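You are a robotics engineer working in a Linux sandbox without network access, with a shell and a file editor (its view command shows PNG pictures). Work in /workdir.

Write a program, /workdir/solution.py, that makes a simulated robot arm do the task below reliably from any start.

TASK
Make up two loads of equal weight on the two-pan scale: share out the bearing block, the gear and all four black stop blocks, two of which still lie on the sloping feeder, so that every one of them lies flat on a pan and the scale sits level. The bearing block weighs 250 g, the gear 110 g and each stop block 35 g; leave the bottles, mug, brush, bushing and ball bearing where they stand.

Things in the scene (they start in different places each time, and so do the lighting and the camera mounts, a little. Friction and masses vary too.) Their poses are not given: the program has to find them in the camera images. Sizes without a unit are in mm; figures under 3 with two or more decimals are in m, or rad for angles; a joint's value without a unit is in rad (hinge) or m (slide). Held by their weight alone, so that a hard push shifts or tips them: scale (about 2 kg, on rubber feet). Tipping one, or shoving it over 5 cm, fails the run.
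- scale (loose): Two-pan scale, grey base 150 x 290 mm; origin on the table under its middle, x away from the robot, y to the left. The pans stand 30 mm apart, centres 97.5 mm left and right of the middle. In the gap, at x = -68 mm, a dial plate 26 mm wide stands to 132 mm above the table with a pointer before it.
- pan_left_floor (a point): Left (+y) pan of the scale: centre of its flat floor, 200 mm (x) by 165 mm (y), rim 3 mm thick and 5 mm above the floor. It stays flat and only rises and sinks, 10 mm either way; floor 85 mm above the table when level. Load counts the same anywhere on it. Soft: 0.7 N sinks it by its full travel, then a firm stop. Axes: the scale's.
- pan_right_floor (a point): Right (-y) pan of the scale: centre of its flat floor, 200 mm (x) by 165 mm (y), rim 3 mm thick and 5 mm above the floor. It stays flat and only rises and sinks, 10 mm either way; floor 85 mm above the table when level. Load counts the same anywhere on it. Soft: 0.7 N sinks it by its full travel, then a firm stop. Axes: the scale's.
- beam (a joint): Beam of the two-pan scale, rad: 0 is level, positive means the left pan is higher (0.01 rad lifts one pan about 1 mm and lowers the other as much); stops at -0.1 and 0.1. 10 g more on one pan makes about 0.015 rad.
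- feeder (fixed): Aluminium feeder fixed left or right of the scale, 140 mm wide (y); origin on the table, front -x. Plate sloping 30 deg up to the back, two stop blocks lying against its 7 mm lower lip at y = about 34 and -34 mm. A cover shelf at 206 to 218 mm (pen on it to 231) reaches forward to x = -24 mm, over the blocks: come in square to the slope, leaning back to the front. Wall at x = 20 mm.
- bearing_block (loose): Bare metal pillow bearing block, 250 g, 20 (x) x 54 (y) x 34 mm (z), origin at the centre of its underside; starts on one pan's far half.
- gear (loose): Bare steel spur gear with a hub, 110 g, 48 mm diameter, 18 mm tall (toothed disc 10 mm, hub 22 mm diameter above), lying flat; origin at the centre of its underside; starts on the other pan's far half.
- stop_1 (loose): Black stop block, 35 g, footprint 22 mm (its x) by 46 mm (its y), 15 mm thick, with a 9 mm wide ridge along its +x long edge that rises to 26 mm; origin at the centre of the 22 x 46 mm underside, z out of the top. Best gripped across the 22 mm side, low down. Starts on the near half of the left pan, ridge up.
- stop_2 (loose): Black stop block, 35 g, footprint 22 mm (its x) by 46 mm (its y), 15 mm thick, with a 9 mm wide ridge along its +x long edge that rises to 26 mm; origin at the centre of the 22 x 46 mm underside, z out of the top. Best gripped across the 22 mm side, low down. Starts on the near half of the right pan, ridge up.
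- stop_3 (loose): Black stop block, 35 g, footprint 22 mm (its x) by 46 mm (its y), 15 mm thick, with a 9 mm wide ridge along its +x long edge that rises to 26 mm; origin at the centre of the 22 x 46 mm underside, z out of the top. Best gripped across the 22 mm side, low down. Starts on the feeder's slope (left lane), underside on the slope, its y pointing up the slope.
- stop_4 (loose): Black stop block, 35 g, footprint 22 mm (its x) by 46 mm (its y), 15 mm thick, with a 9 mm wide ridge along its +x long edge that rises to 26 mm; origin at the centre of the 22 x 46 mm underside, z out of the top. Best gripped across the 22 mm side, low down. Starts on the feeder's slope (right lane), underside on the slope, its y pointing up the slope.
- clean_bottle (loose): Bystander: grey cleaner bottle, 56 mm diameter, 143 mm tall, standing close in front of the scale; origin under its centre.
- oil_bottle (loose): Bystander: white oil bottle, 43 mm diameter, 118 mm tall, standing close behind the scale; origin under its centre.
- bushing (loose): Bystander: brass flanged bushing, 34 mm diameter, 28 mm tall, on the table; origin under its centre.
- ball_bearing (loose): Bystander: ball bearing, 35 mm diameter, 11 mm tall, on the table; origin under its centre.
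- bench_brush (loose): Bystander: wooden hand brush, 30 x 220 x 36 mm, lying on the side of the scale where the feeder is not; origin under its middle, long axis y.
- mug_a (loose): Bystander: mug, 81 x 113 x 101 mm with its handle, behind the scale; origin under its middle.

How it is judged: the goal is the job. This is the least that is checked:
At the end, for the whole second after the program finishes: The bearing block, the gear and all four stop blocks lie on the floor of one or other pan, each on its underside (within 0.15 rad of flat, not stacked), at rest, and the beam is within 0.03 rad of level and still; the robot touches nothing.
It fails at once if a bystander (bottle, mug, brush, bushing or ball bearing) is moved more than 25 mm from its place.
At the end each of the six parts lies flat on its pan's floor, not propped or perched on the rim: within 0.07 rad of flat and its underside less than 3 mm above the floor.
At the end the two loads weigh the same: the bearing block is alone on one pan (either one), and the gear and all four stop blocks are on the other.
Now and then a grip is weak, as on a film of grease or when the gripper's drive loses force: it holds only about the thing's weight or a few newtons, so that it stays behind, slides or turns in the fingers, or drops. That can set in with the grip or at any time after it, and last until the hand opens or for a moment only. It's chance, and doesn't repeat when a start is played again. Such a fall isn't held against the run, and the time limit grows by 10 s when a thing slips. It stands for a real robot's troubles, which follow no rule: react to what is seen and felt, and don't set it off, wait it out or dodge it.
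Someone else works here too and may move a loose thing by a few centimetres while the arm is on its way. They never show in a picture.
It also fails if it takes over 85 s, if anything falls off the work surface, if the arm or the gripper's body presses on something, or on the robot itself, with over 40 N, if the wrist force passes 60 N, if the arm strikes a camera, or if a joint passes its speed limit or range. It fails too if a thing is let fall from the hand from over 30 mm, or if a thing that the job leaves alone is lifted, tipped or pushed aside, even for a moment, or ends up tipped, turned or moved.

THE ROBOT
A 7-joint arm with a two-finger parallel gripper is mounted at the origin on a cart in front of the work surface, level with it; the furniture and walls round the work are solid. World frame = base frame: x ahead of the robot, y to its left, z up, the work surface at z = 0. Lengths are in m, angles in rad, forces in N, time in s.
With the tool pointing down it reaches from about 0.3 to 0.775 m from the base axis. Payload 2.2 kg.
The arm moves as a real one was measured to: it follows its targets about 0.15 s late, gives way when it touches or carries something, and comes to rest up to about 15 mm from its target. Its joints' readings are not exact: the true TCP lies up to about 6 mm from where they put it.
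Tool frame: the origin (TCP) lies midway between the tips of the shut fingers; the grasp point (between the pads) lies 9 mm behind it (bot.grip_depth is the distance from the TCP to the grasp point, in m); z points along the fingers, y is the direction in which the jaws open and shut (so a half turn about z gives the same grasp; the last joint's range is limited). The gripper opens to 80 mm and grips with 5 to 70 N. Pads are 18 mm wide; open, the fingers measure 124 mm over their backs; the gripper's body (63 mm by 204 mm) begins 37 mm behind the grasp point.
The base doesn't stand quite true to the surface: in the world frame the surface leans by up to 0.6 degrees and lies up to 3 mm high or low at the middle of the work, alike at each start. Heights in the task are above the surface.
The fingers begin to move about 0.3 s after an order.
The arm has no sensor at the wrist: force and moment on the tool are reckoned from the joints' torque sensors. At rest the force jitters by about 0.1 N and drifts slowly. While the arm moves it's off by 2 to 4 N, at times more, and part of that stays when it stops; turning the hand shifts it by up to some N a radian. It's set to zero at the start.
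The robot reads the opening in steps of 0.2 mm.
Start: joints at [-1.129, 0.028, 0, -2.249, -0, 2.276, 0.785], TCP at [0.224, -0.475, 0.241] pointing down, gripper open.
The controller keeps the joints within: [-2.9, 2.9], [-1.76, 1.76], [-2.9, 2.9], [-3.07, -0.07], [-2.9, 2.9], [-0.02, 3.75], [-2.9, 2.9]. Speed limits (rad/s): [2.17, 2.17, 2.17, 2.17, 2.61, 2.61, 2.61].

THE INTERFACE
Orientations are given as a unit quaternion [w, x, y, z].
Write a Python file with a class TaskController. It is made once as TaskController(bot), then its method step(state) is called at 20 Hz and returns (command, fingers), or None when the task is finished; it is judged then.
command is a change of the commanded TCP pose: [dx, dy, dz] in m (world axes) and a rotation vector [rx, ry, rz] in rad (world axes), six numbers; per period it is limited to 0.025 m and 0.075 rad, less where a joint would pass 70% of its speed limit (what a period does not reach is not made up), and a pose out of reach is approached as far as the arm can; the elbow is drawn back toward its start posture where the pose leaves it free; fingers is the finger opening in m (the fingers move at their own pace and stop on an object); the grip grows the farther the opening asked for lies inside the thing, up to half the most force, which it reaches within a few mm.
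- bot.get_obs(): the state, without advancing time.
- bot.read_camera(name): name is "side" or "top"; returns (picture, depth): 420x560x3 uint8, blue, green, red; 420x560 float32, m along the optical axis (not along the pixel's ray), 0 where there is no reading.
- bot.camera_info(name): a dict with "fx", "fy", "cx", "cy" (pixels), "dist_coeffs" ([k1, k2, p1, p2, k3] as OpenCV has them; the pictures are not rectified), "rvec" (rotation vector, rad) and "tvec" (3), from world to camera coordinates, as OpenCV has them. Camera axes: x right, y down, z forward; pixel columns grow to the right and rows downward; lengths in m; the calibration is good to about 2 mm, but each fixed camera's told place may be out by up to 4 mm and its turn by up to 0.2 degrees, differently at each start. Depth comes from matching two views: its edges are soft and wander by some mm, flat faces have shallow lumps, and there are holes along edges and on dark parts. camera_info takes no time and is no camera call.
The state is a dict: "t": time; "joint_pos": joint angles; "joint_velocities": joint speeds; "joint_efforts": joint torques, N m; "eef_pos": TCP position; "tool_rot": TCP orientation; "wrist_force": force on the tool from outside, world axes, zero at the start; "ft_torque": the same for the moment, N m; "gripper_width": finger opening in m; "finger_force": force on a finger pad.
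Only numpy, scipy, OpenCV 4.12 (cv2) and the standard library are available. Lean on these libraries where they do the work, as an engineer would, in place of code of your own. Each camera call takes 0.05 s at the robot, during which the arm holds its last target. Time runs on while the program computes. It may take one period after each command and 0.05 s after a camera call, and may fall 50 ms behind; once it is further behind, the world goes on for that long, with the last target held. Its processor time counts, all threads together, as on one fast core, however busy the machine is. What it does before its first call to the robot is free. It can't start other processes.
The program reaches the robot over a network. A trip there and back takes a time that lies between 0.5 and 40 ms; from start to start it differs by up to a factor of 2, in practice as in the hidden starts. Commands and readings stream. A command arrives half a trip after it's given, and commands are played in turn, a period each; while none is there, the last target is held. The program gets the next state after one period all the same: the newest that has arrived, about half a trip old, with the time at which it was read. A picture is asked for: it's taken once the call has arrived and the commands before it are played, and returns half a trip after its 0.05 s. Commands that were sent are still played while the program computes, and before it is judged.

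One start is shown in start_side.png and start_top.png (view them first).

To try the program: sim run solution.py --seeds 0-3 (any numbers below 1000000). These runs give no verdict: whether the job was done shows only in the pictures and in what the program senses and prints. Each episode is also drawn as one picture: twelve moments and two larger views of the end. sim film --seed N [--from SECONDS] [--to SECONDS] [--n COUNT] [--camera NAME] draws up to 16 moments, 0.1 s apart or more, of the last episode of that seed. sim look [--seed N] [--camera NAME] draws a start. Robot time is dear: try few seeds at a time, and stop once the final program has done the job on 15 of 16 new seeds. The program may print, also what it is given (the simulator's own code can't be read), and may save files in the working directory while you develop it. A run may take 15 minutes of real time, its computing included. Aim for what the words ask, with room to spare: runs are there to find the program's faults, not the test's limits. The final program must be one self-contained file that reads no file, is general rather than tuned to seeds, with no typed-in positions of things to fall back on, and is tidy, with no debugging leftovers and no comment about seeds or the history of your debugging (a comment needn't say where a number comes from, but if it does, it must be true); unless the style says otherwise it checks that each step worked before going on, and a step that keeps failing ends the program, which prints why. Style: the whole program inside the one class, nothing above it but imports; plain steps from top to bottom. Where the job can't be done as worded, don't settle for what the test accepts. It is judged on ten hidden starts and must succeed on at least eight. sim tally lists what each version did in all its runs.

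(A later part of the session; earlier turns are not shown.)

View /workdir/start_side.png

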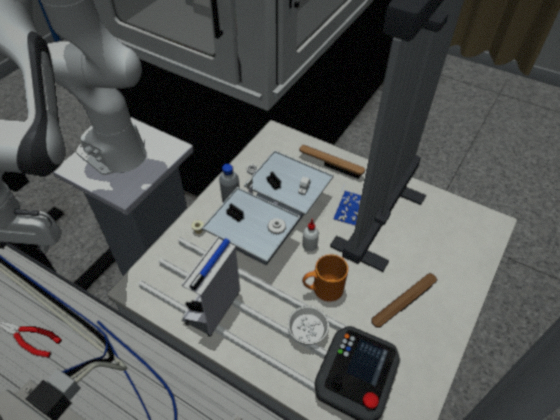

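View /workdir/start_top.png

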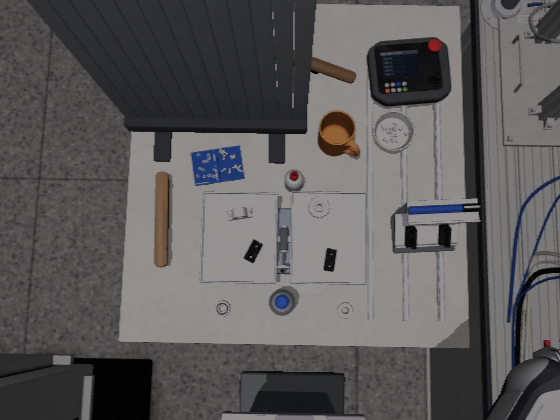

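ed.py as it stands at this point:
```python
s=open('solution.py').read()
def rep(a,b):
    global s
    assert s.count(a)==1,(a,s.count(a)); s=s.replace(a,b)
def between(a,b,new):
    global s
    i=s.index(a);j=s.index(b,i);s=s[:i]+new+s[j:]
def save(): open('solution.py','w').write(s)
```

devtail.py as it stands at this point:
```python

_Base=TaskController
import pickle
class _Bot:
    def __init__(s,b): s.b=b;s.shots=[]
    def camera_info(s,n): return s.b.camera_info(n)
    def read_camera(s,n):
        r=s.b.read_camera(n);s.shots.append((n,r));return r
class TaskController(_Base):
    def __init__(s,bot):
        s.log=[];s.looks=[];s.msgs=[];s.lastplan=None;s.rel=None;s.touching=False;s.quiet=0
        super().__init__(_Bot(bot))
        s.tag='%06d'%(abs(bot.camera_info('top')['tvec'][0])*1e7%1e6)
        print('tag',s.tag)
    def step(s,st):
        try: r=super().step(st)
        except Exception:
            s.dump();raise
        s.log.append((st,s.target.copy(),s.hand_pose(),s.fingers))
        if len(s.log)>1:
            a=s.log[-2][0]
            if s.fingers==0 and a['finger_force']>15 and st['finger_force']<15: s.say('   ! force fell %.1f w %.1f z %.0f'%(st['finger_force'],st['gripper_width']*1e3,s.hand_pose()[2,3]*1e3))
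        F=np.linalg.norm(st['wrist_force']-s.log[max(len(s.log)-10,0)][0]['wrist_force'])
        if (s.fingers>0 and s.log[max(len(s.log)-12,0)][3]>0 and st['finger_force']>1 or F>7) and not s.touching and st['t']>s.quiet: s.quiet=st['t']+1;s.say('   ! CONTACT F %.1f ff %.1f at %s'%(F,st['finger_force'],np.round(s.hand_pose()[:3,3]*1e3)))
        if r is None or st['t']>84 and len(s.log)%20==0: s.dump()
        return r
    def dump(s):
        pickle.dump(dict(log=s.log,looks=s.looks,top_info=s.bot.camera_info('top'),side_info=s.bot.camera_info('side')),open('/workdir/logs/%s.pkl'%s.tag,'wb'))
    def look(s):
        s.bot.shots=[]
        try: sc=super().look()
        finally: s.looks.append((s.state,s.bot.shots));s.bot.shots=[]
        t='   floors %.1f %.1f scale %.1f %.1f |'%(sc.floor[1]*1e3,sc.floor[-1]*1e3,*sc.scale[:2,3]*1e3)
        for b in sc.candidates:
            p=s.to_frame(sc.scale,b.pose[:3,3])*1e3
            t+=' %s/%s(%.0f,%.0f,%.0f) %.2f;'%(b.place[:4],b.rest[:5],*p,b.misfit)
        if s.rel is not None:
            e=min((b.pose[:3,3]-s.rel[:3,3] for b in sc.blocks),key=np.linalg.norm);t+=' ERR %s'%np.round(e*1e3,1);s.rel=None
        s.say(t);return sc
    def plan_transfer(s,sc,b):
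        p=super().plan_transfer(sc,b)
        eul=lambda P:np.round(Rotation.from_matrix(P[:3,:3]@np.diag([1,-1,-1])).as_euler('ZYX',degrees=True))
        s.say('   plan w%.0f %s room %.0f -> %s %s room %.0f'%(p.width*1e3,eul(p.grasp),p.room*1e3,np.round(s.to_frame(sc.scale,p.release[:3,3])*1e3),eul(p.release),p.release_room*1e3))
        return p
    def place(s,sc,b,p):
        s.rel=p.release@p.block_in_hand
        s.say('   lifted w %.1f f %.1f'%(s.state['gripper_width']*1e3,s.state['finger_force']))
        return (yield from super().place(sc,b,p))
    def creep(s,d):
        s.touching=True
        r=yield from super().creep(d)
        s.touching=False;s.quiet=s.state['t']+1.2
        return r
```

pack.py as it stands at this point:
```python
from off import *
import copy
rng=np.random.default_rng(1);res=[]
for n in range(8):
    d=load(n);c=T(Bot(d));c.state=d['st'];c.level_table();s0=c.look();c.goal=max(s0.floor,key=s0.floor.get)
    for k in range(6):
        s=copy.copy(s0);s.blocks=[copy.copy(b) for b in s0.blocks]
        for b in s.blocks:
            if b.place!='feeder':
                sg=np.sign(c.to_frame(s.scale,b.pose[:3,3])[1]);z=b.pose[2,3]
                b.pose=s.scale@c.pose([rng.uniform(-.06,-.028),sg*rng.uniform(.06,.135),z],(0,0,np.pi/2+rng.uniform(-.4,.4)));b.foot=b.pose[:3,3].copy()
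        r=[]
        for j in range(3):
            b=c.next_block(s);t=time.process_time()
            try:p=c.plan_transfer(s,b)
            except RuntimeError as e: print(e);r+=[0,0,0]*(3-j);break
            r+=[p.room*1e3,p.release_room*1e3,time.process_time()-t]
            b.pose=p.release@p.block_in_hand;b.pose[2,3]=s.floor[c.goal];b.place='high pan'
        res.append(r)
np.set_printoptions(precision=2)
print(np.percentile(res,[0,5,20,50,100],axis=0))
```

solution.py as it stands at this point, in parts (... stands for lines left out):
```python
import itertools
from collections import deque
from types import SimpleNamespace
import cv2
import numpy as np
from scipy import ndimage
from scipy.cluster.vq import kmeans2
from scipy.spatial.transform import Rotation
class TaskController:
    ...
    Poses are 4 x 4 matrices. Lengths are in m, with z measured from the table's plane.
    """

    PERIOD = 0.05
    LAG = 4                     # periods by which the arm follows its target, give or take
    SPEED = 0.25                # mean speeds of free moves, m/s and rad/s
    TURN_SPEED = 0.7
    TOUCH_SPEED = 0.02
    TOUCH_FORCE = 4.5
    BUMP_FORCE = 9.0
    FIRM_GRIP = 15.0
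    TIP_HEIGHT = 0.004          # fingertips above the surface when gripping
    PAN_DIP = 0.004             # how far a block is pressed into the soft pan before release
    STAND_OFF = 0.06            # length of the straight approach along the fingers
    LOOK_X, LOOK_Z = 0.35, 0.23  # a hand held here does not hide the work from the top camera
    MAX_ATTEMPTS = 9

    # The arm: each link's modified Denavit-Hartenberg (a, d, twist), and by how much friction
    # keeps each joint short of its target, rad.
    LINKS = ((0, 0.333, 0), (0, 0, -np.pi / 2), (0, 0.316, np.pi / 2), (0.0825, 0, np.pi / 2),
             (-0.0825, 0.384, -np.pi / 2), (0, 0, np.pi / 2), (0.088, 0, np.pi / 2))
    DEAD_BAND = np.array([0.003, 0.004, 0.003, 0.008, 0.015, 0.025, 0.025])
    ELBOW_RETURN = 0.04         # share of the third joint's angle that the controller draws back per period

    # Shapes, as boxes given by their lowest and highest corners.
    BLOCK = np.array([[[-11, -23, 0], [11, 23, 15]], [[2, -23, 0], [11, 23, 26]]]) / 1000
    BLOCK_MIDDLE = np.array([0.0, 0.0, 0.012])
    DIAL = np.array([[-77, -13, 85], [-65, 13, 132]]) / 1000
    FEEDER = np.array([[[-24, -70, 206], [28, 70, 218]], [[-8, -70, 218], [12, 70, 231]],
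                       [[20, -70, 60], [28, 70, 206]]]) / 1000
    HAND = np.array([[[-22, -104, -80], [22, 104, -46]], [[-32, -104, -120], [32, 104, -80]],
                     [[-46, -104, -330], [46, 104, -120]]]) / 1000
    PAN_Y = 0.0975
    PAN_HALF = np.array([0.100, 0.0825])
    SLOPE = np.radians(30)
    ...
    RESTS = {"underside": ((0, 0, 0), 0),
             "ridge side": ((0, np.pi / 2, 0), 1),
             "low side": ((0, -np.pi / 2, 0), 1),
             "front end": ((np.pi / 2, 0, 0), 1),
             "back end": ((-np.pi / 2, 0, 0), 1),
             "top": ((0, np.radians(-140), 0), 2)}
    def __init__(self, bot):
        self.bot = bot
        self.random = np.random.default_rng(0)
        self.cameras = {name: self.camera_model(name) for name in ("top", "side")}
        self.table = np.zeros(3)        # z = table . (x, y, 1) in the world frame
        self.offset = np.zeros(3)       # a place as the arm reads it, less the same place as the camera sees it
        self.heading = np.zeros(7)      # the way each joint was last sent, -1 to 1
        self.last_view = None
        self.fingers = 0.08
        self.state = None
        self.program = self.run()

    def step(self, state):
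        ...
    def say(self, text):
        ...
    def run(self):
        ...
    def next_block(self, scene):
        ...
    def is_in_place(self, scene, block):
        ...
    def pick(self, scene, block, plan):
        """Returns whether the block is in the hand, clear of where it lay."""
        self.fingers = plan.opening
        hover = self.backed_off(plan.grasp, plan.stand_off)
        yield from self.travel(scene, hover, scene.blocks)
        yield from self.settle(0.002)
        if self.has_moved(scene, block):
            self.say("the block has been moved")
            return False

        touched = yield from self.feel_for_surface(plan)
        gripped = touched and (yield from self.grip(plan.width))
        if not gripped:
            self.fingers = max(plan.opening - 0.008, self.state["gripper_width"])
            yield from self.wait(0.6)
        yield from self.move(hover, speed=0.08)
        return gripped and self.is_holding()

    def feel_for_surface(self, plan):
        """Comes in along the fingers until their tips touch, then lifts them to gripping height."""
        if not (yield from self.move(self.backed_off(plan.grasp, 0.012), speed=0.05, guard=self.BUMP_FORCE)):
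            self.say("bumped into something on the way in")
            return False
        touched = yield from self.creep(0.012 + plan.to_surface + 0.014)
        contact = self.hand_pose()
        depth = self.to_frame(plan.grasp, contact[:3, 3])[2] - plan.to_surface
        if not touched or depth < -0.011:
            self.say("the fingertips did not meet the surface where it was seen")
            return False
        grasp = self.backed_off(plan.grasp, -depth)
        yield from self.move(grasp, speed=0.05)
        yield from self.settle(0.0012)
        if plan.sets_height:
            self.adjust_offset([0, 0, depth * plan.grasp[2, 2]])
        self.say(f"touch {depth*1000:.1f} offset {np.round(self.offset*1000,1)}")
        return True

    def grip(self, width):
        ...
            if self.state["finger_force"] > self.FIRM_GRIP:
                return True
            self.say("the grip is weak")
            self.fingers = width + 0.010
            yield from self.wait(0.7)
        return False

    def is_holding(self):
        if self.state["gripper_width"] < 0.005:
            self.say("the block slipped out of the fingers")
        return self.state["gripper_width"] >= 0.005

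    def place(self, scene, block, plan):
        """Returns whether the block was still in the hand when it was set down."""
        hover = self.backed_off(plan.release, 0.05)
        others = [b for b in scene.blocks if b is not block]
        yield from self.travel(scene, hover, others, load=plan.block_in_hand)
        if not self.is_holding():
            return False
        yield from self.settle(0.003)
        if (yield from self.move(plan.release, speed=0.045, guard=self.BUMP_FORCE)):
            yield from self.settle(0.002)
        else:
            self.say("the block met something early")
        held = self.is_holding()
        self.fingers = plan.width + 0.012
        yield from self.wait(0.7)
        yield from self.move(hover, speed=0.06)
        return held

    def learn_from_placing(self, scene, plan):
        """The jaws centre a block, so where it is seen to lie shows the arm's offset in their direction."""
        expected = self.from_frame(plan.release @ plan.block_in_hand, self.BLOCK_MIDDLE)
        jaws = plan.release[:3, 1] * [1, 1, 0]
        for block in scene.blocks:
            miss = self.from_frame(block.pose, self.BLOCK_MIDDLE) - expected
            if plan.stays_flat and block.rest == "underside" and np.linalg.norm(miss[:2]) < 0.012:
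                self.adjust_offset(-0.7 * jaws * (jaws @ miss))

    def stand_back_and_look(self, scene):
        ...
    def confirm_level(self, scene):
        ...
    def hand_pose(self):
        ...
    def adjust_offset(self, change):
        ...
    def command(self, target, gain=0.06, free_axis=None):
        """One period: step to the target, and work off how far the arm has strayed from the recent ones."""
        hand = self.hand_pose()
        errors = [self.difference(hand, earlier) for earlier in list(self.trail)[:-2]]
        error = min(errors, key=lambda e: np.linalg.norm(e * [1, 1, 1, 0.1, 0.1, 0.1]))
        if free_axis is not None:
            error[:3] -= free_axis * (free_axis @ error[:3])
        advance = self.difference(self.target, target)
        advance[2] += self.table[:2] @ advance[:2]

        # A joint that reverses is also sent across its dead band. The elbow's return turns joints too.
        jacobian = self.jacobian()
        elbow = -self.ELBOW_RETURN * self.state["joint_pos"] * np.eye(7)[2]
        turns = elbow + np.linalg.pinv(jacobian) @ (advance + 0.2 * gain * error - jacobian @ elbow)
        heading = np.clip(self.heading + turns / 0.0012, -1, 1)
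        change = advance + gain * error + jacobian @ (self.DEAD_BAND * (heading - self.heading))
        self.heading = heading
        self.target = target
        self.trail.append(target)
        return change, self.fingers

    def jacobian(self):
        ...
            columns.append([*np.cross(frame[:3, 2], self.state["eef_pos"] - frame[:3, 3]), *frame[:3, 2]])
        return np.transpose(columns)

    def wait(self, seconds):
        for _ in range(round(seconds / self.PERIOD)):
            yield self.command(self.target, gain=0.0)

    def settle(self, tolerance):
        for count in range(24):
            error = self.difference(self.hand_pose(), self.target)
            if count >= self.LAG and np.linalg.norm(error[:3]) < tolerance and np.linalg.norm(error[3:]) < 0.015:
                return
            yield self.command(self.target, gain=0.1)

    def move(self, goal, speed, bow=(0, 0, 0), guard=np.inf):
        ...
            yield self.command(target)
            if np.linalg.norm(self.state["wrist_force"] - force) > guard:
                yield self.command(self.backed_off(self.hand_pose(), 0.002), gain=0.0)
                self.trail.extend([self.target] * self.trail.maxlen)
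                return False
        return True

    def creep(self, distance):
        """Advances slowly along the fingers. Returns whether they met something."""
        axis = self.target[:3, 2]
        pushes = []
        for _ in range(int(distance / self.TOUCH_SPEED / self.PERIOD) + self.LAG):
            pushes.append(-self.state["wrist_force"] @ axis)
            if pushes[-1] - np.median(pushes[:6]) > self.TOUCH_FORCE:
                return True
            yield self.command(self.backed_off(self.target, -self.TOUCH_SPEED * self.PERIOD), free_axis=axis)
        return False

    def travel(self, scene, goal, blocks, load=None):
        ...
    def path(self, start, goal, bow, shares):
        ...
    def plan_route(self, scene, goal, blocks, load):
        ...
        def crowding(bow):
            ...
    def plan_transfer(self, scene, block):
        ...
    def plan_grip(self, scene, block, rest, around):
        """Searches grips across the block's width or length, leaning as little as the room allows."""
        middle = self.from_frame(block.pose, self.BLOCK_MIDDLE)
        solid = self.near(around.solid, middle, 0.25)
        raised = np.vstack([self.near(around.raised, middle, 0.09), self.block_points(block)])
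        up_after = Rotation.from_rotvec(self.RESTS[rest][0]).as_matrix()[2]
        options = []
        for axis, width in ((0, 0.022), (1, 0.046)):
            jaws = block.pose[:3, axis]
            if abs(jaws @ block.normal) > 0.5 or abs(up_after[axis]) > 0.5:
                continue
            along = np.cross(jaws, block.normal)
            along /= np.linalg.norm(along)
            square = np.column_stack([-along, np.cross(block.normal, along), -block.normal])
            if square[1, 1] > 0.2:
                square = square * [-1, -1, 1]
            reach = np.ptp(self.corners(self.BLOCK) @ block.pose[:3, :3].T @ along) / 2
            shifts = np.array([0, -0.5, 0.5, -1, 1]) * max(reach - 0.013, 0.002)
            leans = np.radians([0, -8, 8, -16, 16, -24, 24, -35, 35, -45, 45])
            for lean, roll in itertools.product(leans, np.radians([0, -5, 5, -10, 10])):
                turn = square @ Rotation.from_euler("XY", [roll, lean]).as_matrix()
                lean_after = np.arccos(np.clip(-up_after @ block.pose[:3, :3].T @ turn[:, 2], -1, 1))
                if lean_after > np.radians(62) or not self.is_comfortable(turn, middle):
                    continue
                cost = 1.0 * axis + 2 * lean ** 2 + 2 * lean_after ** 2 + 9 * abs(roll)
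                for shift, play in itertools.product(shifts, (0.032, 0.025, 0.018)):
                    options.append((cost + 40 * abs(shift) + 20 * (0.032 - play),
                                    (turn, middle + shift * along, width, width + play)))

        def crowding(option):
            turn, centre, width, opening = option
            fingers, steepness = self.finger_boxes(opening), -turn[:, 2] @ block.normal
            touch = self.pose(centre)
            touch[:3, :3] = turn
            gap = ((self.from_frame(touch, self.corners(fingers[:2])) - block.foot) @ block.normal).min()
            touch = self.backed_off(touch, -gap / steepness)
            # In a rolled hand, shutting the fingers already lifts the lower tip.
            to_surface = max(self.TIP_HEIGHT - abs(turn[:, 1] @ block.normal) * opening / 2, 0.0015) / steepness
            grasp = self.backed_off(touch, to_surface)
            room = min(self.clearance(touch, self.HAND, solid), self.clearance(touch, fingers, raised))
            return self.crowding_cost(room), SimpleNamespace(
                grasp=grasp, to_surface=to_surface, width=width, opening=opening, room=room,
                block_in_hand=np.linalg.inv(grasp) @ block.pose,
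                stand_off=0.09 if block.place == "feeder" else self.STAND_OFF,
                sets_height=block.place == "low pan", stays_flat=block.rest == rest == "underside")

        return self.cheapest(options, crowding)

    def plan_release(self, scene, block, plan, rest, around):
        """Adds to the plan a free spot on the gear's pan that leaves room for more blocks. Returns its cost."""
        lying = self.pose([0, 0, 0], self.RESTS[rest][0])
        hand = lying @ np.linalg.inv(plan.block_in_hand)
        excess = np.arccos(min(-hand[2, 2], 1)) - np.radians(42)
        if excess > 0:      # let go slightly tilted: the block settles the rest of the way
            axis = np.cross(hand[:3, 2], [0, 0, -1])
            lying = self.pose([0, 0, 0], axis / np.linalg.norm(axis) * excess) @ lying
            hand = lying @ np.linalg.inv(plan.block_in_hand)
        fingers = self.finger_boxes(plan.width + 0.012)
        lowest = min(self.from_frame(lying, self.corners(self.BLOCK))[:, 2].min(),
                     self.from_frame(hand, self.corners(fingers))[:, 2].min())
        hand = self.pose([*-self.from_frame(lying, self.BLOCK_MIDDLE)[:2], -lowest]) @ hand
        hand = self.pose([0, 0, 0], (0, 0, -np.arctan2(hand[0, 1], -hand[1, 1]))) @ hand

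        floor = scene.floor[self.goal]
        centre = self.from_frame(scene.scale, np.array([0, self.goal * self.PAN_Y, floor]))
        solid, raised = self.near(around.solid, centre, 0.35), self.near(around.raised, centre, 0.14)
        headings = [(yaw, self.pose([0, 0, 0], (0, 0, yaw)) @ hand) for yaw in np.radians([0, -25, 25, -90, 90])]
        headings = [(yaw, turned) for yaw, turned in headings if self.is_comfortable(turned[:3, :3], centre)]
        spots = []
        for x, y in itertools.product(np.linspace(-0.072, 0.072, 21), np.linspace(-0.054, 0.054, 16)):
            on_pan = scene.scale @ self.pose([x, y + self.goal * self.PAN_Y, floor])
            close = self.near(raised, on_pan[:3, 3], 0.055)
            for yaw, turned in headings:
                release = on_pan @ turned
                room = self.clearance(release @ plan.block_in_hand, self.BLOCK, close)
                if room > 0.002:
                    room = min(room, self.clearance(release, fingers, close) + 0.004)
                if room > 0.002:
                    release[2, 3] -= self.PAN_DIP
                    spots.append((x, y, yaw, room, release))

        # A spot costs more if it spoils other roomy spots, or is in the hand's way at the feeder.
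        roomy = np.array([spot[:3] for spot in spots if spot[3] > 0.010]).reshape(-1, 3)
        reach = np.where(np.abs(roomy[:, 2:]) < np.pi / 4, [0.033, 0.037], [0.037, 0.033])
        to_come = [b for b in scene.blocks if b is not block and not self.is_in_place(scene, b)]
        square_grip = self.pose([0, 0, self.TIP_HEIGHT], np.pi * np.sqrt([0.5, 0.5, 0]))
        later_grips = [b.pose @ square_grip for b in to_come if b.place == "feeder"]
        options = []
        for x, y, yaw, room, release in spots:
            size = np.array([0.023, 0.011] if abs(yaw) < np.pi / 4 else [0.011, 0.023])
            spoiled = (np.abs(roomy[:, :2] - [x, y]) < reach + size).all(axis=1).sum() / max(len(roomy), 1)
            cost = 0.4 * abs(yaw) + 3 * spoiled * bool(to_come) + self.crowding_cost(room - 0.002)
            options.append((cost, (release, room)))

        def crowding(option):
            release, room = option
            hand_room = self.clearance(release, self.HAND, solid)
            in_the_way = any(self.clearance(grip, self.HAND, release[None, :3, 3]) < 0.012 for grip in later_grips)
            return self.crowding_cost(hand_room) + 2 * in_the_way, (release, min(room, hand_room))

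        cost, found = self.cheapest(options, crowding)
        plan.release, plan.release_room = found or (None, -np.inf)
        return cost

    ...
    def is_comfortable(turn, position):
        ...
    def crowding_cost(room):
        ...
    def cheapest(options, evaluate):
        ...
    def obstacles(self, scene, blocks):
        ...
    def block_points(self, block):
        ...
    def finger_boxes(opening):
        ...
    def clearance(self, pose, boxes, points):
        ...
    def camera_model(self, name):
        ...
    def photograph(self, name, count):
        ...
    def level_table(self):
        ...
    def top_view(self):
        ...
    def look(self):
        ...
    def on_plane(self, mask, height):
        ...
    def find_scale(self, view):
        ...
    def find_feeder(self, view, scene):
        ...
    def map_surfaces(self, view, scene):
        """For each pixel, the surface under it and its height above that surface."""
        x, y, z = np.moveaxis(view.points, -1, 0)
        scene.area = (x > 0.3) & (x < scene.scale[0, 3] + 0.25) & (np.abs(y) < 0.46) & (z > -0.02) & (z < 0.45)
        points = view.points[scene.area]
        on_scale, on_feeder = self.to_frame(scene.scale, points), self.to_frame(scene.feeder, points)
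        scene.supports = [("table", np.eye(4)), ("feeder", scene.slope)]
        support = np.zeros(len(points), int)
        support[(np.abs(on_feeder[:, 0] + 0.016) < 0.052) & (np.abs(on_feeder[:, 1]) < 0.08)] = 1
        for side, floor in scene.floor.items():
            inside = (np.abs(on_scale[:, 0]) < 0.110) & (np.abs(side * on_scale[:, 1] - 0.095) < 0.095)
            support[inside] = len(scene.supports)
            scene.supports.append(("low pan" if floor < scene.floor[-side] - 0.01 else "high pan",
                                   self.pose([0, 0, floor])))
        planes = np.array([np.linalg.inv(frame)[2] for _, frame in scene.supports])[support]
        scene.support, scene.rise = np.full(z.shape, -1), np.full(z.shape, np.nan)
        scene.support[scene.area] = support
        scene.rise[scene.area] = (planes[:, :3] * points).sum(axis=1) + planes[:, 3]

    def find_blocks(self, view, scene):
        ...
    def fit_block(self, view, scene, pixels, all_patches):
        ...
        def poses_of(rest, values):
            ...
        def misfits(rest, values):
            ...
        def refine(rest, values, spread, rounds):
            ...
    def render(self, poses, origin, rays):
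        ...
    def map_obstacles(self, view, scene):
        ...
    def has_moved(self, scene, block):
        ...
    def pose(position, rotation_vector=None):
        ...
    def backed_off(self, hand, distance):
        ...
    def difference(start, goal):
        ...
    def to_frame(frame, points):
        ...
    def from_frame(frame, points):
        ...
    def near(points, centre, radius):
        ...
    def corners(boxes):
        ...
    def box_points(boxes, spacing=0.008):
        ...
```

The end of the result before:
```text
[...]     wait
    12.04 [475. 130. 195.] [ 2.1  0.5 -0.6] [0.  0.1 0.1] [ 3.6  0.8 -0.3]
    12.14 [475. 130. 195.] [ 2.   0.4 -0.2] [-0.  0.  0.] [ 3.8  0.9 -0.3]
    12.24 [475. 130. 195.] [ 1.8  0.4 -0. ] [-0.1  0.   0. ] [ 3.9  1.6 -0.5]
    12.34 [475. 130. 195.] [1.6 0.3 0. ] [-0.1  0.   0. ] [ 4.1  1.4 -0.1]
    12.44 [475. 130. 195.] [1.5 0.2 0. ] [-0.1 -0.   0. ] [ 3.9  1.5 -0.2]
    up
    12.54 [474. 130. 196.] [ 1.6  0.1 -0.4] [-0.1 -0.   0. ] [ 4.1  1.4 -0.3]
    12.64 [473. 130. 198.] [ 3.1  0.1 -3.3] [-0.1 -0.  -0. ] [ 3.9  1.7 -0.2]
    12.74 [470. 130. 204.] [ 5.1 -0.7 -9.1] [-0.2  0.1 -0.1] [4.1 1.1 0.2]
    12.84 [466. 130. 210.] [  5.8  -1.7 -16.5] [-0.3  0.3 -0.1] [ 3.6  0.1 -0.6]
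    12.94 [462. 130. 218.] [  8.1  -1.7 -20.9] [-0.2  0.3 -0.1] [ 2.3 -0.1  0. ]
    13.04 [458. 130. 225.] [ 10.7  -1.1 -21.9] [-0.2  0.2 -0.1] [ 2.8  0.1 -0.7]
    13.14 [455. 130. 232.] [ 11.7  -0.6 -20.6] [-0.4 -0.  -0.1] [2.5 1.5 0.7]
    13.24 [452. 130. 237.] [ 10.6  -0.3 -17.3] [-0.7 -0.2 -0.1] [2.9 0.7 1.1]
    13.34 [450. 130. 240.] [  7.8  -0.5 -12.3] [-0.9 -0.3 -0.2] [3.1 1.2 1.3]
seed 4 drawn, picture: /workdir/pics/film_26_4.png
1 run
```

```bash
cd /workdir; cat > ctl_tail.py <<'E'

_B=TaskController
class TaskController(_B):
    def step(s,st):
        r=super().step(st)
        if r is not None: s.L.append((s.ph,s.to_frame(s.target,s.hand_pose()[:3,3])*1e3))
        return r
    ph='';L=[]
    def run(s):
        s.target=s.hand_pose();s.trail=deque([s.target]*8,maxlen=8);D=s.pose([0,0,0],(np.pi,0,0))
        yield from s.move(s.pose([.35,-.1,.26])@D,.25)
        for p,r in (([.5,.29,.17],(0,-.52,0)),([.56,.13,.2],(0,0,0))):
            H=s.pose(p,r)@D;s.L.clear()
            s.ph='go';yield from s.move(H,.25)
            s.ph='settle';yield from s.settle(.002)
            s.ph='down';yield from s.move(s.backed_off(H,-.055),.05)
            s.ph='creep';yield from s.creep(.012)
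            s.ph='back';g=s.backed_off(s.target,.004-s.to_frame(s.target,s.hand_pose()[:3,3])[2]);yield from s.move(g,.05);yield from s.settle(.0012)
            s.ph='wait';yield from s.wait(.5)
            s.ph='up';yield from s.move(H,.06)
            for ph in('settle','down','creep','back','wait','up'):
                e=np.array([l[1] for l in s.L if l[0]==ph]);print(ph,len(e),np.round(abs(e[:,:2]).max(0),1),np.round(e[-1],1),end=' | ')
            print()
E
for v in "0.003, 0.004, 0.003, 0.008, 0.015, 0.025, 0.025;0.04" "0.002, 0.004, 0.002, 0.008, 0.008, 0.022, 0.015;0.04" "0.002, 0.004, 0.002, 0.008, 0.008, 0.022, 0.015;0.0"; do
sed -e "s/DEAD_BAND = np.array(.*/DEAD_BAND = np.array([${v%;*}])/" -e "s/ELBOW_RETURN = 0.04/ELBOW_RETURN = ${v#*;}/" -e "s#turns / 0.0012#turns / (0.2 * self.DEAD_BAND)#" solution.py | cat - ctl_tail.py > ctl.py; echo $v; sim run ctl.py --seeds 4 | grep settle; done
```

```text
0.003, 0.004, 0.003, 0.008, 0.015, 0.025, 0.025;0.04
    settle 24 [16.3 77.8] [-1.8 -0.9  2.6] | down 22 [5.8 4.5] [ 0.3  2.8 -5.2] | creep 15 [1.2 2.4] [ 0.7  0.4 -3.3] | back 25 [1.2 2.7] [ 0.3 -0.7  1.4] | wait 10 [0.3 0.7] [-0.1  0.7 -0.1] | up 22 [2.3 6.3] [ 1.6  2.6 11.4] | 
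    settle 24 [6.9 6.1] [ 1.5 -1.9  1.5] | down 22 [1.7 1.6] [-0.   0.  -6.3] | creep 15 [0.7 0.2] [ 0.2 -0.1 -6.1] | back 11 [0.7 0.2] [ 0.6 -0.2  1.4] | wait 10 [0.6 0.2] [ 0.2 -0.1  0.6] | up 21 [4.5 0.9] [ 1.6 -0.3  3.6] | 
0.002, 0.004, 0.002, 0.008, 0.008, 0.022, 0.015;0.04
    settle 24 [15.9 77.7] [-1.1 -0.5  2.2] | down 22 [4.8 4.5] [ 0.2  2.7 -5. ] | creep 15 [1.1 2.3] [ 0.6  0.3 -3. ] | back 25 [1.4 2.3] [ 0.4 -0.7  1.4] | wait 10 [0.3 0.9] [-0.   0.9  0. ] | up 22 [2.3 5.6] [ 1.6  1.8 11. ] | 
    settle 24 [6.9 5.2] [ 1.5 -1.6  1.4] | down 22 [2.1 1.4] [-0.5  0.2 -5.9] | creep 15 [0.5 0.1] [ 0.  -0.1 -5. ] | back 24 [1.4 0.4] [ 0.2 -0.4  1.2] | wait 10 [0.1 0.5] [-0.  -0.3  0.1] | up 21 [4.4 1.2] [ 1.7 -0.4  2.1] | 
0.002, 0.004, 0.002, 0.008, 0.008, 0.022, 0.015;0.0
    settle 24 [15.4 78.2] [0.2 1.5 3.5] | down 22 [1.4 4.2] [ -0.1  -4.2 -10. ] | creep 15 [0.9 6.4] [ 0.5 -2.9 -9.1] | back 24 [0.8 2.7] [0.5 0.7 1.5] | wait 10 [0.4 0.5] [-0.1 -0.4 -0.7] | up 20 [2.2 2.4] [ 1.7 -1.6  9.2] | 
    settle 6 [7.8 6.4] [-1.6  2.7 -0.6] | down 22 [1.2 2.8] [ 0.8 -1.8 -2.8] | creep 15 [1.2 1.9] [ 0.3 -0.4 -2.3] | back 23 [0.8 0.6] [ 0.5 -0.1  1.4] | wait 10 [0.5 0.1] [-0.   0.   0.5] | up 22 [4.8 1.1] [2.1 0.  0. ] |
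```

```bash
cd /workdir; python3 - <<'E'
from ed import *
rep("0.003, 0.004, 0.003, 0.008, 0.015, 0.025, 0.025","0.002, 0.004, 0.002, 0.008, 0.008, 0.022, 0.015")
rep("turns / 0.0012","turns / (0.2 * self.DEAD_BAND)")
between("    def settle(self","    def creep(",'''    def settle(self, across, along):
        """Holds the target until the hand is this close to it, across and along the fingers."""
        for count in range(30):
            hand = self.hand_pose()
            error = self.to_frame(self.target, hand[:3, 3])
            askew = np.linalg.norm(self.difference(hand, self.target)[3:])
            if count >= self.LAG and np.linalg.norm(error[:2]) < across and abs(error[2]) < along and askew < 0.025:
                return
            yield self.command(self.target, gain=0.12)

    def move(self, goal, speed, bow=(0, 0, 0), guard=np.inf):
        """Moves smoothly to the goal. Returns False if a force over the guard stopped it."""
        start, force = self.target, self.state["wrist_force"]
        way = self.difference(start, goal)
        length = np.hypot(np.linalg.norm(way[:3]), 2.5 * np.linalg.norm(bow))
        seconds = max(length / speed, np.linalg.norm(way[3:]) / self.TURN_SPEED, 2.5 * np.sqrt(length), 0.1)

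        def pose_at(time):
            share = min(time / seconds, 1)
            return self.path(start, goal, bow, np.array([share ** 2 * (3 - 2 * share)]))[0]

        time = 0.0
        while time < seconds:
            turns = np.linalg.pinv(self.jacobian()) @ self.difference(self.target, pose_at(time + self.PERIOD))
            time += self.PERIOD / np.clip(np.abs(turns).max() / (self.JOINT_SPEED * self.PERIOD), 1, 4)
            yield self.command(pose_at(time))
            if np.linalg.norm(self.state["wrist_force"] - force) > guard:
                yield self.command(self.backed_off(self.hand_pose(), 0.002), gain=0.0)
                self.trail.extend([self.target] * self.trail.maxlen)
                return False
        return True

''')
rep("    TOUCH_SPEED =","    JOINT_SPEED = 1.0           # moves slow down where a joint would have to turn faster\n    TOUCH_SPEED =")
rep('''        yield from self.settle(0.002)
        if self.has_moved''','''        yield from self.settle(0.004, 0.008)
        if self.has_moved''')
rep("self.settle(0.0012)","self.settle(0.003, 0.0015)")
rep("        yield from self.settle(0.003)\n","        yield from self.settle(0.004, 0.008)\n")
rep("            yield from self.settle(0.002)\n","            yield from self.settle(0.0025, 0.002)\n")

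# soft pan
rep('''        touched = yield from self.feel_for_surface(plan)
        gripped = touched and (yield from self.grip(plan.width))
''','''        if block.place == "soft pan" and self.height_is_felt:
            arrived = yield from self.lower_onto(plan.grasp)
        else:
            arrived = yield from self.feel_for_surface(block, plan)
        gripped = arrived and (yield from self.grip(plan.width))
''')
between("    def feel_for_surface","    def grip(",'''    def lower_onto(self, pose):
        if not (yield from self.move(pose, speed=0.05, guard=self.BUMP_FORCE)):
            self.say("bumped into something on the way down")
            return False
        yield from self.settle(0.0025, 0.002)
        return True

    def feel_for_surface(self, block, plan):
        """Comes in along the fingers until their tips touch, then lifts them to gripping height."""
        if not (yield from self.move(self.backed_off(plan.grasp, 0.010), speed=0.05, guard=self.BUMP_FORCE)):
            self.say("bumped into something on the way down")
            return False
        give = block.foot[2] - self.PAN_STOP if block.place == "soft pan" else 0.0
        touched = yield from self.creep(0.010 + plan.to_surface + give + 0.016)
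        depth = self.to_frame(plan.grasp, self.hand_pose()[:3, 3])[2] - plan.to_surface - give
        if not touched or depth < -0.011:
            self.say("the fingertips did not meet the surface where it was seen")
            return False
        yield from self.move(self.backed_off(plan.grasp, -depth), speed=0.05)
        yield from self.settle(0.003, 0.0015)
        if block.place in ("firm pan", "soft pan"):
            self.adjust_offset([0, 0, depth * plan.grasp[2, 2]])
            self.height_is_felt = True
        self.say(f"touch {depth*1000:.1f} offset {np.round(self.offset*1000,1)}")
        return True

''')
between("        if (yield from self.move(plan.release","        held = self",'''        yield from self.lower_onto(plan.release)
''')
rep('''                sets_height=block.place == "low pan", stays_flat''','''                stays_flat''')
rep('''scene.supports.append(("low pan" if floor < scene.floor[-side] - 0.01 else "high pan",
                                   self.pose([0, 0, floor])))''','''at_its_stop = floor < scene.floor[-side] - 0.017
            scene.supports.append(("firm pan" if at_its_stop else "soft pan", self.pose([0, 0, floor])))''')
rep("    SLOPE =","    PAN_STOP = 0.075            # height of a pan's floor at its lower stop\n    SLOPE =")
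rep("        self.last_view = None\n","        self.height_is_felt = False\n        self.last_view = None\n")

# the soft pan gives way at the feeder
rep('''        up_after = Rotation''','''        rigid = solid.copy()
        if block.place == "feeder":     # the gear's pan and its load would give way to the hand
            on_scale = self.to_frame(scene.scale, solid)
            on_pan = (np.abs(on_scale[:, :2] - [0, self.goal * self.PAN_Y]) < self.PAN_HALF + 0.006).all(axis=1)
            rigid[on_pan, 2] -= scene.floor[self.goal] - self.PAN_STOP
        up_after = Rotation''')
rep('''            room = min(self.clearance(touch, self.HAND, solid), self.clearance(touch, fingers, raised))
            return self.crowding_cost(room), SimpleNamespace(''','''            room = min(self.clearance(touch, self.HAND, rigid), self.clearance(touch, fingers, raised))
            cost = 0.8 * self.crowding_cost(room) + 0.4 * self.crowding_cost(self.clearance(touch, self.HAND, solid))
            return cost, SimpleNamespace(''')
rep('''            in_the_way = any(self.clearance(grip, self.HAND, release[None, :3, 3]) < 0.012 for grip in later_grips)
            return self.crowding_cost(hand_room) + 2 * in_the_way''','''            placed = self.from_frame(release @ plan.block_in_hand, block_points)
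            in_the_way = any(self.clearance(grip, self.HAND, placed) < 0.008 for grip in later_grips)
            return self.crowding_cost(hand_room) + 5 * in_the_way''')
rep('''        later_grips = [b.pose''','''        block_points = self.box_points(self.BLOCK, 0.016)
        later_grips = [b.pose''')
rep("cost = 0.4 * abs(yaw) + 3 * spoiled","cost = 1.0 * abs(yaw) + 3 * spoiled")
# use the hand's true pose at the grip
rep('''        if not gripped:
''','''        if gripped:
            self.allow_for_stray(plan)
        else:
''')
rep('''    def is_holding(self):''','''    def allow_for_stray(self, plan):
        """Shifts the release by as much as the hand has strayed along the block when it gripped."""
        stray = self.to_frame(plan.grasp, self.hand_pose()[:3, 3])[0]
        plan.release = plan.release @ self.pose([stray, 0, 0])
        plan.block_in_hand = self.pose([-stray, 0, 0]) @ plan.block_in_hand

    def is_holding(self):''')
save()
s=open('devtail.py').read()
s=s.replace("r=s.b.read_camera(n);s.shots.append((n,r));return r","r=s.b.read_camera(n);s.shots.append((n,(r[0],r[1].astype(np.float32))));return r")
s=s.replace("s.looks.append((s.state,s.bot.shots))","s.looks.append((s.state,[(n,(cv2.imencode('.png',a)[1],cv2.imencode('.png',(b*1e4).clip(0,65535).astype(np.uint16))[1])) for n,(a,b) in s.bot.shots[2:]]) if False else (s.state,s.bot.shots[2:]))")
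s=s.replace("looks=s.looks,","looks=s.looks[-9:],")
s=s.replace("        if r is None or","""        if len(s.log)>9 and s.phase=='travel':
            dev=min(np.linalg.norm(l[1][:3,3]-s.log[-1][2][:3,3]) for l in s.log[-14:]);s.dev=max(s.dev,dev)
        if r is None: print('max travel dev %.0f'%(s.dev*1e3))
        if r is None or""").replace("s.quiet=0\n","s.quiet=0;s.dev=0;s.phase=''\n")
s+='''    def travel(s,*a,**k):
        s.phase='travel'
        yield from super().travel(*a,**k)
        s.phase=''
'''
open('devtail.py','w').write(s)
E
sed -i "s/b.place='high pan'/b.place='soft pan'/" pack.py off.py; export OMP_NUM_THREADS=1 OPENBLAS_NUM_THREADS=1; python3 pack.py; rm logs/*
cat > go.sh <<'E'
cat solution.py devtail.py $2 > dev.py; sim run dev.py --seeds $1 | grep -v -e fetching -e ' top [0-9]* [0-9]* 0$' -e ' side [0-9]* [0-9]* 0$' -e printed: -e drawn
E
bash go.sh 9-14
```

```text
[[ 9.    8.94  0.06 11.66  6.72  0.05 10.93  5.    0.05]
 [ 9.92 10.32  0.06 11.66  8.01  0.05 10.93  6.03  0.06]
 [11.56 12.21  0.07 11.87 10.91  0.05 12.06  7.68  0.06]
 [12.66 14.1   0.09 12.43 15.07  0.06 12.8  12.04  0.07]
 [16.   18.71  0.29 14.17 18.8   0.08 13.88 16.63  0.29]]
seed 9: ran (51.49 s, 0.63 s of it while the program computed)
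  peaks (forces smoothed over 0.04 s; joint_speed as a share of its limit): {'wrist_N': 11.15, 'joint_speed': 0.67}
    tag 263096
      0.0 s     floors 74.4 94.6 scale 573.3 10.0 | feed/under(-11,-329,55) 0.19; feed/under(-11,-259,55) 0.18; soft/under(-41,-100,95) 0.11; firm/under(-44,126,74) 0.15;
      0.0 s     plan w22 [-2.  0.  0.] room 11 -> [  7. -58.  95.] [3. 0. 0.] room 14
      7.6 s  touch -4.2 offset [0.  0.  4.2]
      9.3 s     lifted w 21.7 f 35.0
     14.9 s     floors 74.4 94.6 scale 572.8 9.8 | soft/under(11,-55,95) 0.14; feed/under(-12,-329,55) 0.20; feed/under(-12,-258,56) 0.17; soft/under(-42,-100,95) 0.13; ERR [3.7 3.5 4.1]
     14.9 s     plan w22 [  1. -30.   2.] room 12 -> [   7. -137.   95.] [-86.   0.  -0.] room 14
     22.0 s  touch -0.4 offset [ 0.1 -2.3  4.2]
     24.0 s     lifted w 22.0 f 33.9
     33.3 s     floors 78.8 90.8 scale 572.4 10.6 | soft/under(11,-56,91) 0.17; soft/under(9,-135,91) 0.20; feed/under(-9,-259,54) 0.17; soft/under(-41,-100,91) 0.11; ERR [1.  2.5 0.2]
     33.3 s     plan w22 [  5. -30.   9.] room 15 -> [  66. -132.   95.] [28.  0. 10.] room 12
     39.3 s  touch -1.6 offset [-0.7 -2.3  4.2]
     41.4 s     lifted w 21.7 f 34.4
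     48.5 s     floors 83.7 86.2 scale 573.2 10.2 | soft/under(57,-135,86) 0.12; soft/under(10,-54,86) 0.15; soft/under(8,-135,86) 0.16; soft/under(-42,-100,86) 0.13; ERR [ 0.7  1.6 -0.6]
     49.9 s  beam [-0.013  -0.0126 -0.0115]
     49.9 s  done: four blocks lie with the gear and the scale is level
    max travel dev 18
seed 10: ran (48.84 s, 0.47 s of it while the program computed)
  peaks (forces smoothed over 0.04 s; joint_speed as a share of its limit): {'wrist_N': 10.74, 'joint_speed': 0.69}
    tag 113796
      0.0 s     floors 74.6 93.9 scale 538.9 18.0 | feed/under(14,261,54) 0.21; feed/under(7,329,54) 0.22; firm/under(-52,91,75) 0.08; soft/under(-57,-132,94) 0.09;
      0.0 s     plan w22 [1. 8. 0.] room 13 -> [  23. -137.   95.] [-5.  8.  0.] room 14
      6.4 s  touch -1.8 offset [0.  0.  1.8]
      8.1 s     lifted w 21.7 f 34.9
     13.8 s     floors 74.5 93.9 scale 539.6 18.1 | feed/under(14,260,55) 0.23; feed/under(7,329,55) 0.23; soft/under(17,-133,94) 0.09; soft/under(-58,-132,94) 0.08; ERR [3.4 3.8 3.9]
     13.8 s     plan w22 [  4. -30.  -1.] room 14 -> [ -0. -58.  94.] [-5.  0.  0.] room 14
     21.3 s  touch -0.5 offset [-0.2 -2.8  1.8]
     22.9 s     ! CONTACT F 8.3 ff 34.9 at [552. 348.  82.]
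     23.4 s     lifted w 21.7 f 34.9
     29.6 s     floors 78.9 89.9 scale 538.9 17.8 | feed/under(14,262,54) 0.20; soft/under(16,-132,90) 0.09; soft/under(1,-57,90) 0.12; soft/under(-58,-132,90) 0.09; ERR [-0.3  0.4  0. ]
     29.6 s     plan w22 [ -1. -30.  -4.] room 12 -> [-58. -90.  91.] [-95.   0.  -5.] room 12
     35.8 s  touch -1.1 offset [-0.3 -3.1  1.8]
     36.9 s     ! CONTACT F 10.7 ff 32.3 at [585. 272.  68.]
     37.9 s     lifted w 23.3 f 32.0
     45.9 s     floors 84.1 85.3 scale 538.6 17.9 | soft/under(17,-132,85) 0.10; soft/under(1,-57,85) 0.12; soft/under(-58,-132,85) 0.08; soft/under(-57,-81,85) 0.16; ERR [ 0.7 -1.8 -0.6]
     47.2 s  beam [-0.0062 -0.0049 -0.0049]
     47.2 s  done: four blocks lie with the gear and the scale is level
    max travel dev 15
seed 11: ran (62.88 s, 0.77 s of it while the program computed)
  peaks (forces smoothed over 0.04 s; joint_speed as a share of its limit): {'wrist_N': 9.21, 'joint_speed': 0.68}
    tag 134088
      0.0 s     floors 74.8 93.4 scale 520.4 14.4 | feed/under(45,-263,55) 0.17; feed/under(49,-328,55) 0.24; firm/under(-37,122,75) 0.16; soft/under(-49,-128,93) 0.13;
      0.0 s     plan w22 [-8. 16. -0.] room 13 -> [-59. -65.  96.] [-7. 16.  0.] room 13
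      6.9 s  touch 3.6 offset [ 0.   0.  -3.5]
      8.6 s     lifted w 21.7 f 35.0
     14.0 s     floors 74.5 93.7 scale 520.4 14.5 | feed/under(42,-264,55) 0.17; feed/under(47,-329,56) 0.23; soft/under(-56,-64,94) 0.16; soft/under(-49,-128,94) 0.14; ERR [2.3 0.4 4.3]
     14.0 s     plan w22 [ -3. -30.   5.] room 12 -> [  7. -64.  95.] [-7.  0.  5.] room 16
     20.4 s  touch 3.7 offset [-0.1 -0.5 -3.5]
     22.5 s     lifted w 22.2 f 34.1
     28.7 s     floors 78.4 90.2 scale 520.2 14.5 | soft/under(9,-67,90) 0.15; feed/under(43,-264,54) 0.20; soft/under(-56,-64,90) 0.21; soft/under(-50,-128,90) 0.10; ERR [ 1.9 -1.9  0.4]
     28.7 s     plan w22 [ -1. -30.   9.] room 15 -> [  15. -154.   94.] [-97.   0.  10.] room 12
     34.7 s  touch 2.1 offset [ 0.1  0.6 -3.5]
     36.8 s     lifted w 22.2 f 34.0
     46.2 s     floors 83.3 85.4 scale 520.3 14.6 | soft/under(9,-67,85) 0.18; soft/under(4,-155,85) 0.18; soft/under(-56,-64,85) 0.16; soft/under(-49,-128,85) 0.14; ERR [-11.4  -9.2  -0.8]
     46.2 s     plan w46 [-9. -8.  0.] room 13 -> [  29. -151.   87.] [-97.  -8.   0.] room 16
     51.2 s     lifted w 45.6 f 35.0
     60.0 s     floors 83.4 85.3 scale 520.4 14.6 | soft/under(9,-66,85) 0.16; soft/under(19,-163,85) 0.18; soft/under(-56,-64,85) 0.16; soft/under(-49,-128,85) 0.14; ERR [-11.4 -10.4   3.9]
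     61.3 s  beam [-0.0095 -0.0103 -0.0091]
     61.3 s  done: four blocks lie with the gear and the scale is level
    max travel dev 16
seed 12: ran (50.27 s, 0.51 s of it while the program computed)
  peaks (forces smoothed over 0.04 s; joint_speed as a share of its limit): {'wrist_N': 11.64, 'joint_speed': 0.67}
    tag 051605
      0.0 s     floors 75.2 94.3 scale 534.0 31.0 | feed/under(31,328,56) 0.30; feed/under(32,263,57) 0.32; firm/under(-34,90,75) 0.22; soft/under(-39,-79,94) 0.12;
      0.0 s     plan w22 [16.  0.  0.] room 16 -> [  -0. -130.   94.] [-5.  0.  0.] room 14
      7.2 s  touch -2.5 offset [0.  0.  2.5]
      8.9 s     lifted w 21.7 f 34.9
     14.5 s     floors 75.1 94.5 scale 534.2 31.4 | feed/under(31,328,56) 0.27; feed/under(32,264,57) 0.32; soft/under(0,-125,94) 0.13; soft/under(-39,-79,94) 0.13; ERR [0.6 4.9 4.2]
     14.5 s     plan w22 [ -4. -30.  -0.] room 12 -> [ -65. -137.   94.] [-5.  0.  0.] room 12
     22.4 s  touch -0.4 offset [-0.3 -3.5  2.5]
     23.3 s  the grip is weak
     25.4 s     ! CONTACT F 7.9 ff 34.9 at [577. 359.  80.]
     25.9 s     lifted w 21.7 f 34.9
     32.2 s     floors 79.5 90.3 scale 534.6 30.8 | feed/under(31,264,56) 0.32; soft/under(-1,-124,90) 0.16; soft/under(-40,-78,90) 0.14; soft/under(-67,-136,90) 0.14; ERR [-2.6  1.  -0.2]
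     32.2 s     plan w22 [ -5. -30.  -5.] room 13 -> [ 34. -66.  91.] [-5.  0. -5.] room 18
     38.2 s  touch -0.9 offset [-0.3 -4.   2.5]
     39.8 s     ! CONTACT F 9.1 ff 32.2 at [582. 294.  81.]
     40.3 s     lifted w 23.1 f 32.2
     47.3 s     floors 84.4 85.5 scale 534.0 31.3 | soft/under(22,-65,86) 0.16; soft/under(1,-125,86) 0.10; soft/under(-39,-79,86) 0.15; soft/under(-67,-136,86) 0.11; ERR [-7.   1.4 -0.8]
     48.6 s  beam [-0.0058 -0.0058 -0.005 ]
     48.6 s  done: four blocks lie with the gear and the scale is level
    max travel dev 15
seed 13: ran (47.55 s, 0.6 s of it while the program computed)
  peaks (forces smoothed over 0.04 s; joint_speed as a share of its limit): {'wrist_N': 10.47, 'joint_speed': 0.7}
    tag 341062
      0.0 s     floors 94.2 74.7 scale 531.5 23.7 | feed/under(55,-277,55) 0.21; feed/under(54,-341,54) 0.18; soft/under(-34,83,94) 0.13; firm/under(-43,-99,75) 0.12;
      0.0 s     plan w22 [13.  8. 10.] room 13 -> [ 29.  51. 100.] [-26.   8.  10.] room 11
      6.7 s  touch 2.0 offset [ 0.  0. -2.]
      8.5 s     lifted w 23.7 f 33.1
     14.4 s     floors 93.8 75.1 scale 531.5 23.5 | feed/under(57,-276,54) 0.19; feed/under(56,-342,53) 0.17; soft/under(29,53,94) 0.13; soft/under(-35,83,94) 0.13; ERR [0.4 1.7 3.7]
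     14.4 s     plan w22 [  3. -30.   3.] room 12 -> [ 14. 138.  95.] [-3. -0.  5.] room 14
     20.5 s  touch -1.1 offset [-0.5 -1.  -2. ]
     21.7 s     ! CONTACT F 7.3 ff 33.7 at [ 573. -317.   63.]
     22.5 s     lifted w 22.2 f 33.7
     29.2 s     floors 89.2 80.0 scale 531.5 23.2 | feed/under(56,-277,55) 0.19; soft/under(29,53,89) 0.16; soft/under(19,137,89) 0.11; soft/under(-34,83,89) 0.14; ERR [ 3.6 -0.2 -0.7]
     29.2 s     plan w22 [  1. -30.   3.] room 11 -> [-55. 145.  90.] [-2.  0.  5.] room 12
     35.7 s  touch -1.0 offset [-0.5 -1.  -2. ]
     37.8 s     lifted w 21.9 f 34.4
     44.7 s     floors 84.7 85.0 scale 531.5 23.7 | soft/under(29,52,85) 0.11; soft/under(18,137,85) 0.09; soft/under(-35,82,85) 0.14; soft/under(-65,142,85) 0.12; ERR [ 1.7 -0.8 -0.5]
     46.0 s  beam [-0.0015 -0.0029 -0.0021]
     46.0 s  done: four blocks lie with the gear and the scale is level
    max travel dev 15
seed 14: ran (50.04 s, 0.54 s of it while the program computed)
  peaks (forces smoothed over 0.04 s; joint_speed as a share of its limit): {'wrist_N': 10.16, 'joint_speed': 0.69}
    tag 343455
      0.0 s     floors 94.2 74.4 scale 562.8 15.9 | feed/under(-23,-334,55) 0.17; feed/under(-21,-267,54) 0.17; firm/under(-36,-65,74) 0.11; soft/under(-32,72,94) 0.11;
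      0.0 s     plan w46 [-60.   0.   0.] room 13 -> [-71. 130.  94.] [5. 0. 0.] room 14
      7.2 s  touch 0.6 offset [ 0.   0.  -0.6]
      8.9 s     lifted w 45.8 f 35.0
     15.8 s     floors 93.4 75.3 scale 563.4 16.3 | feed/under(-23,-333,55) 0.15; feed/under(-20,-269,55) 0.23; soft/under(-33,72,93) 0.12; soft/under(-68,135,93) 0.09; ERR [4.2 5.9 3.2]
     15.8 s     plan w22 [  4. -30.   4.] room 12 -> [  7. 131.  94.] [5. 0. 5.] room 15
     22.5 s  touch 2.1 offset [ 0.3 -3.8 -0.6]
     24.0 s     ! CONTACT F 7.1 ff 34.3 at [ 559. -321.   74.]
     24.5 s     lifted w 22.0 f 34.3
     31.3 s     floors 88.6 80.3 scale 563.2 16.6 | feed/under(-19,-267,56) 0.14; soft/under(9,131,89) 0.16; soft/under(-32,72,89) 0.11; soft/under(-68,134,89) 0.12; ERR [ 1.7  1.6 -0.7]
     31.3 s     plan w22 [  4. -22.   5.] room 13 -> [ 59. 145.  91.] [6. 8. 5.] room 9
     37.3 s  touch 2.9 offset [ 0.4 -4.9 -0.6]
     39.0 s     ! CONTACT F 7.8 ff 34.4 at [ 551. -257.   79.]
     39.5 s     lifted w 22.0 f 34.4
     47.0 s     floors 84.0 85.2 scale 562.8 16.1 | soft/under(63,147,84) 0.20; soft/under(9,133,84) 0.13; soft/under(-32,73,84) 0.14; soft/under(-67,134,84) 0.09; ERR [-2.5  1.8 -0.6]
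     48.4 s  beam [-0.006  -0.0058 -0.0069]
     48.4 s  done: four blocks lie with the gear and the scale is level
    max travel dev 16
6 run
```

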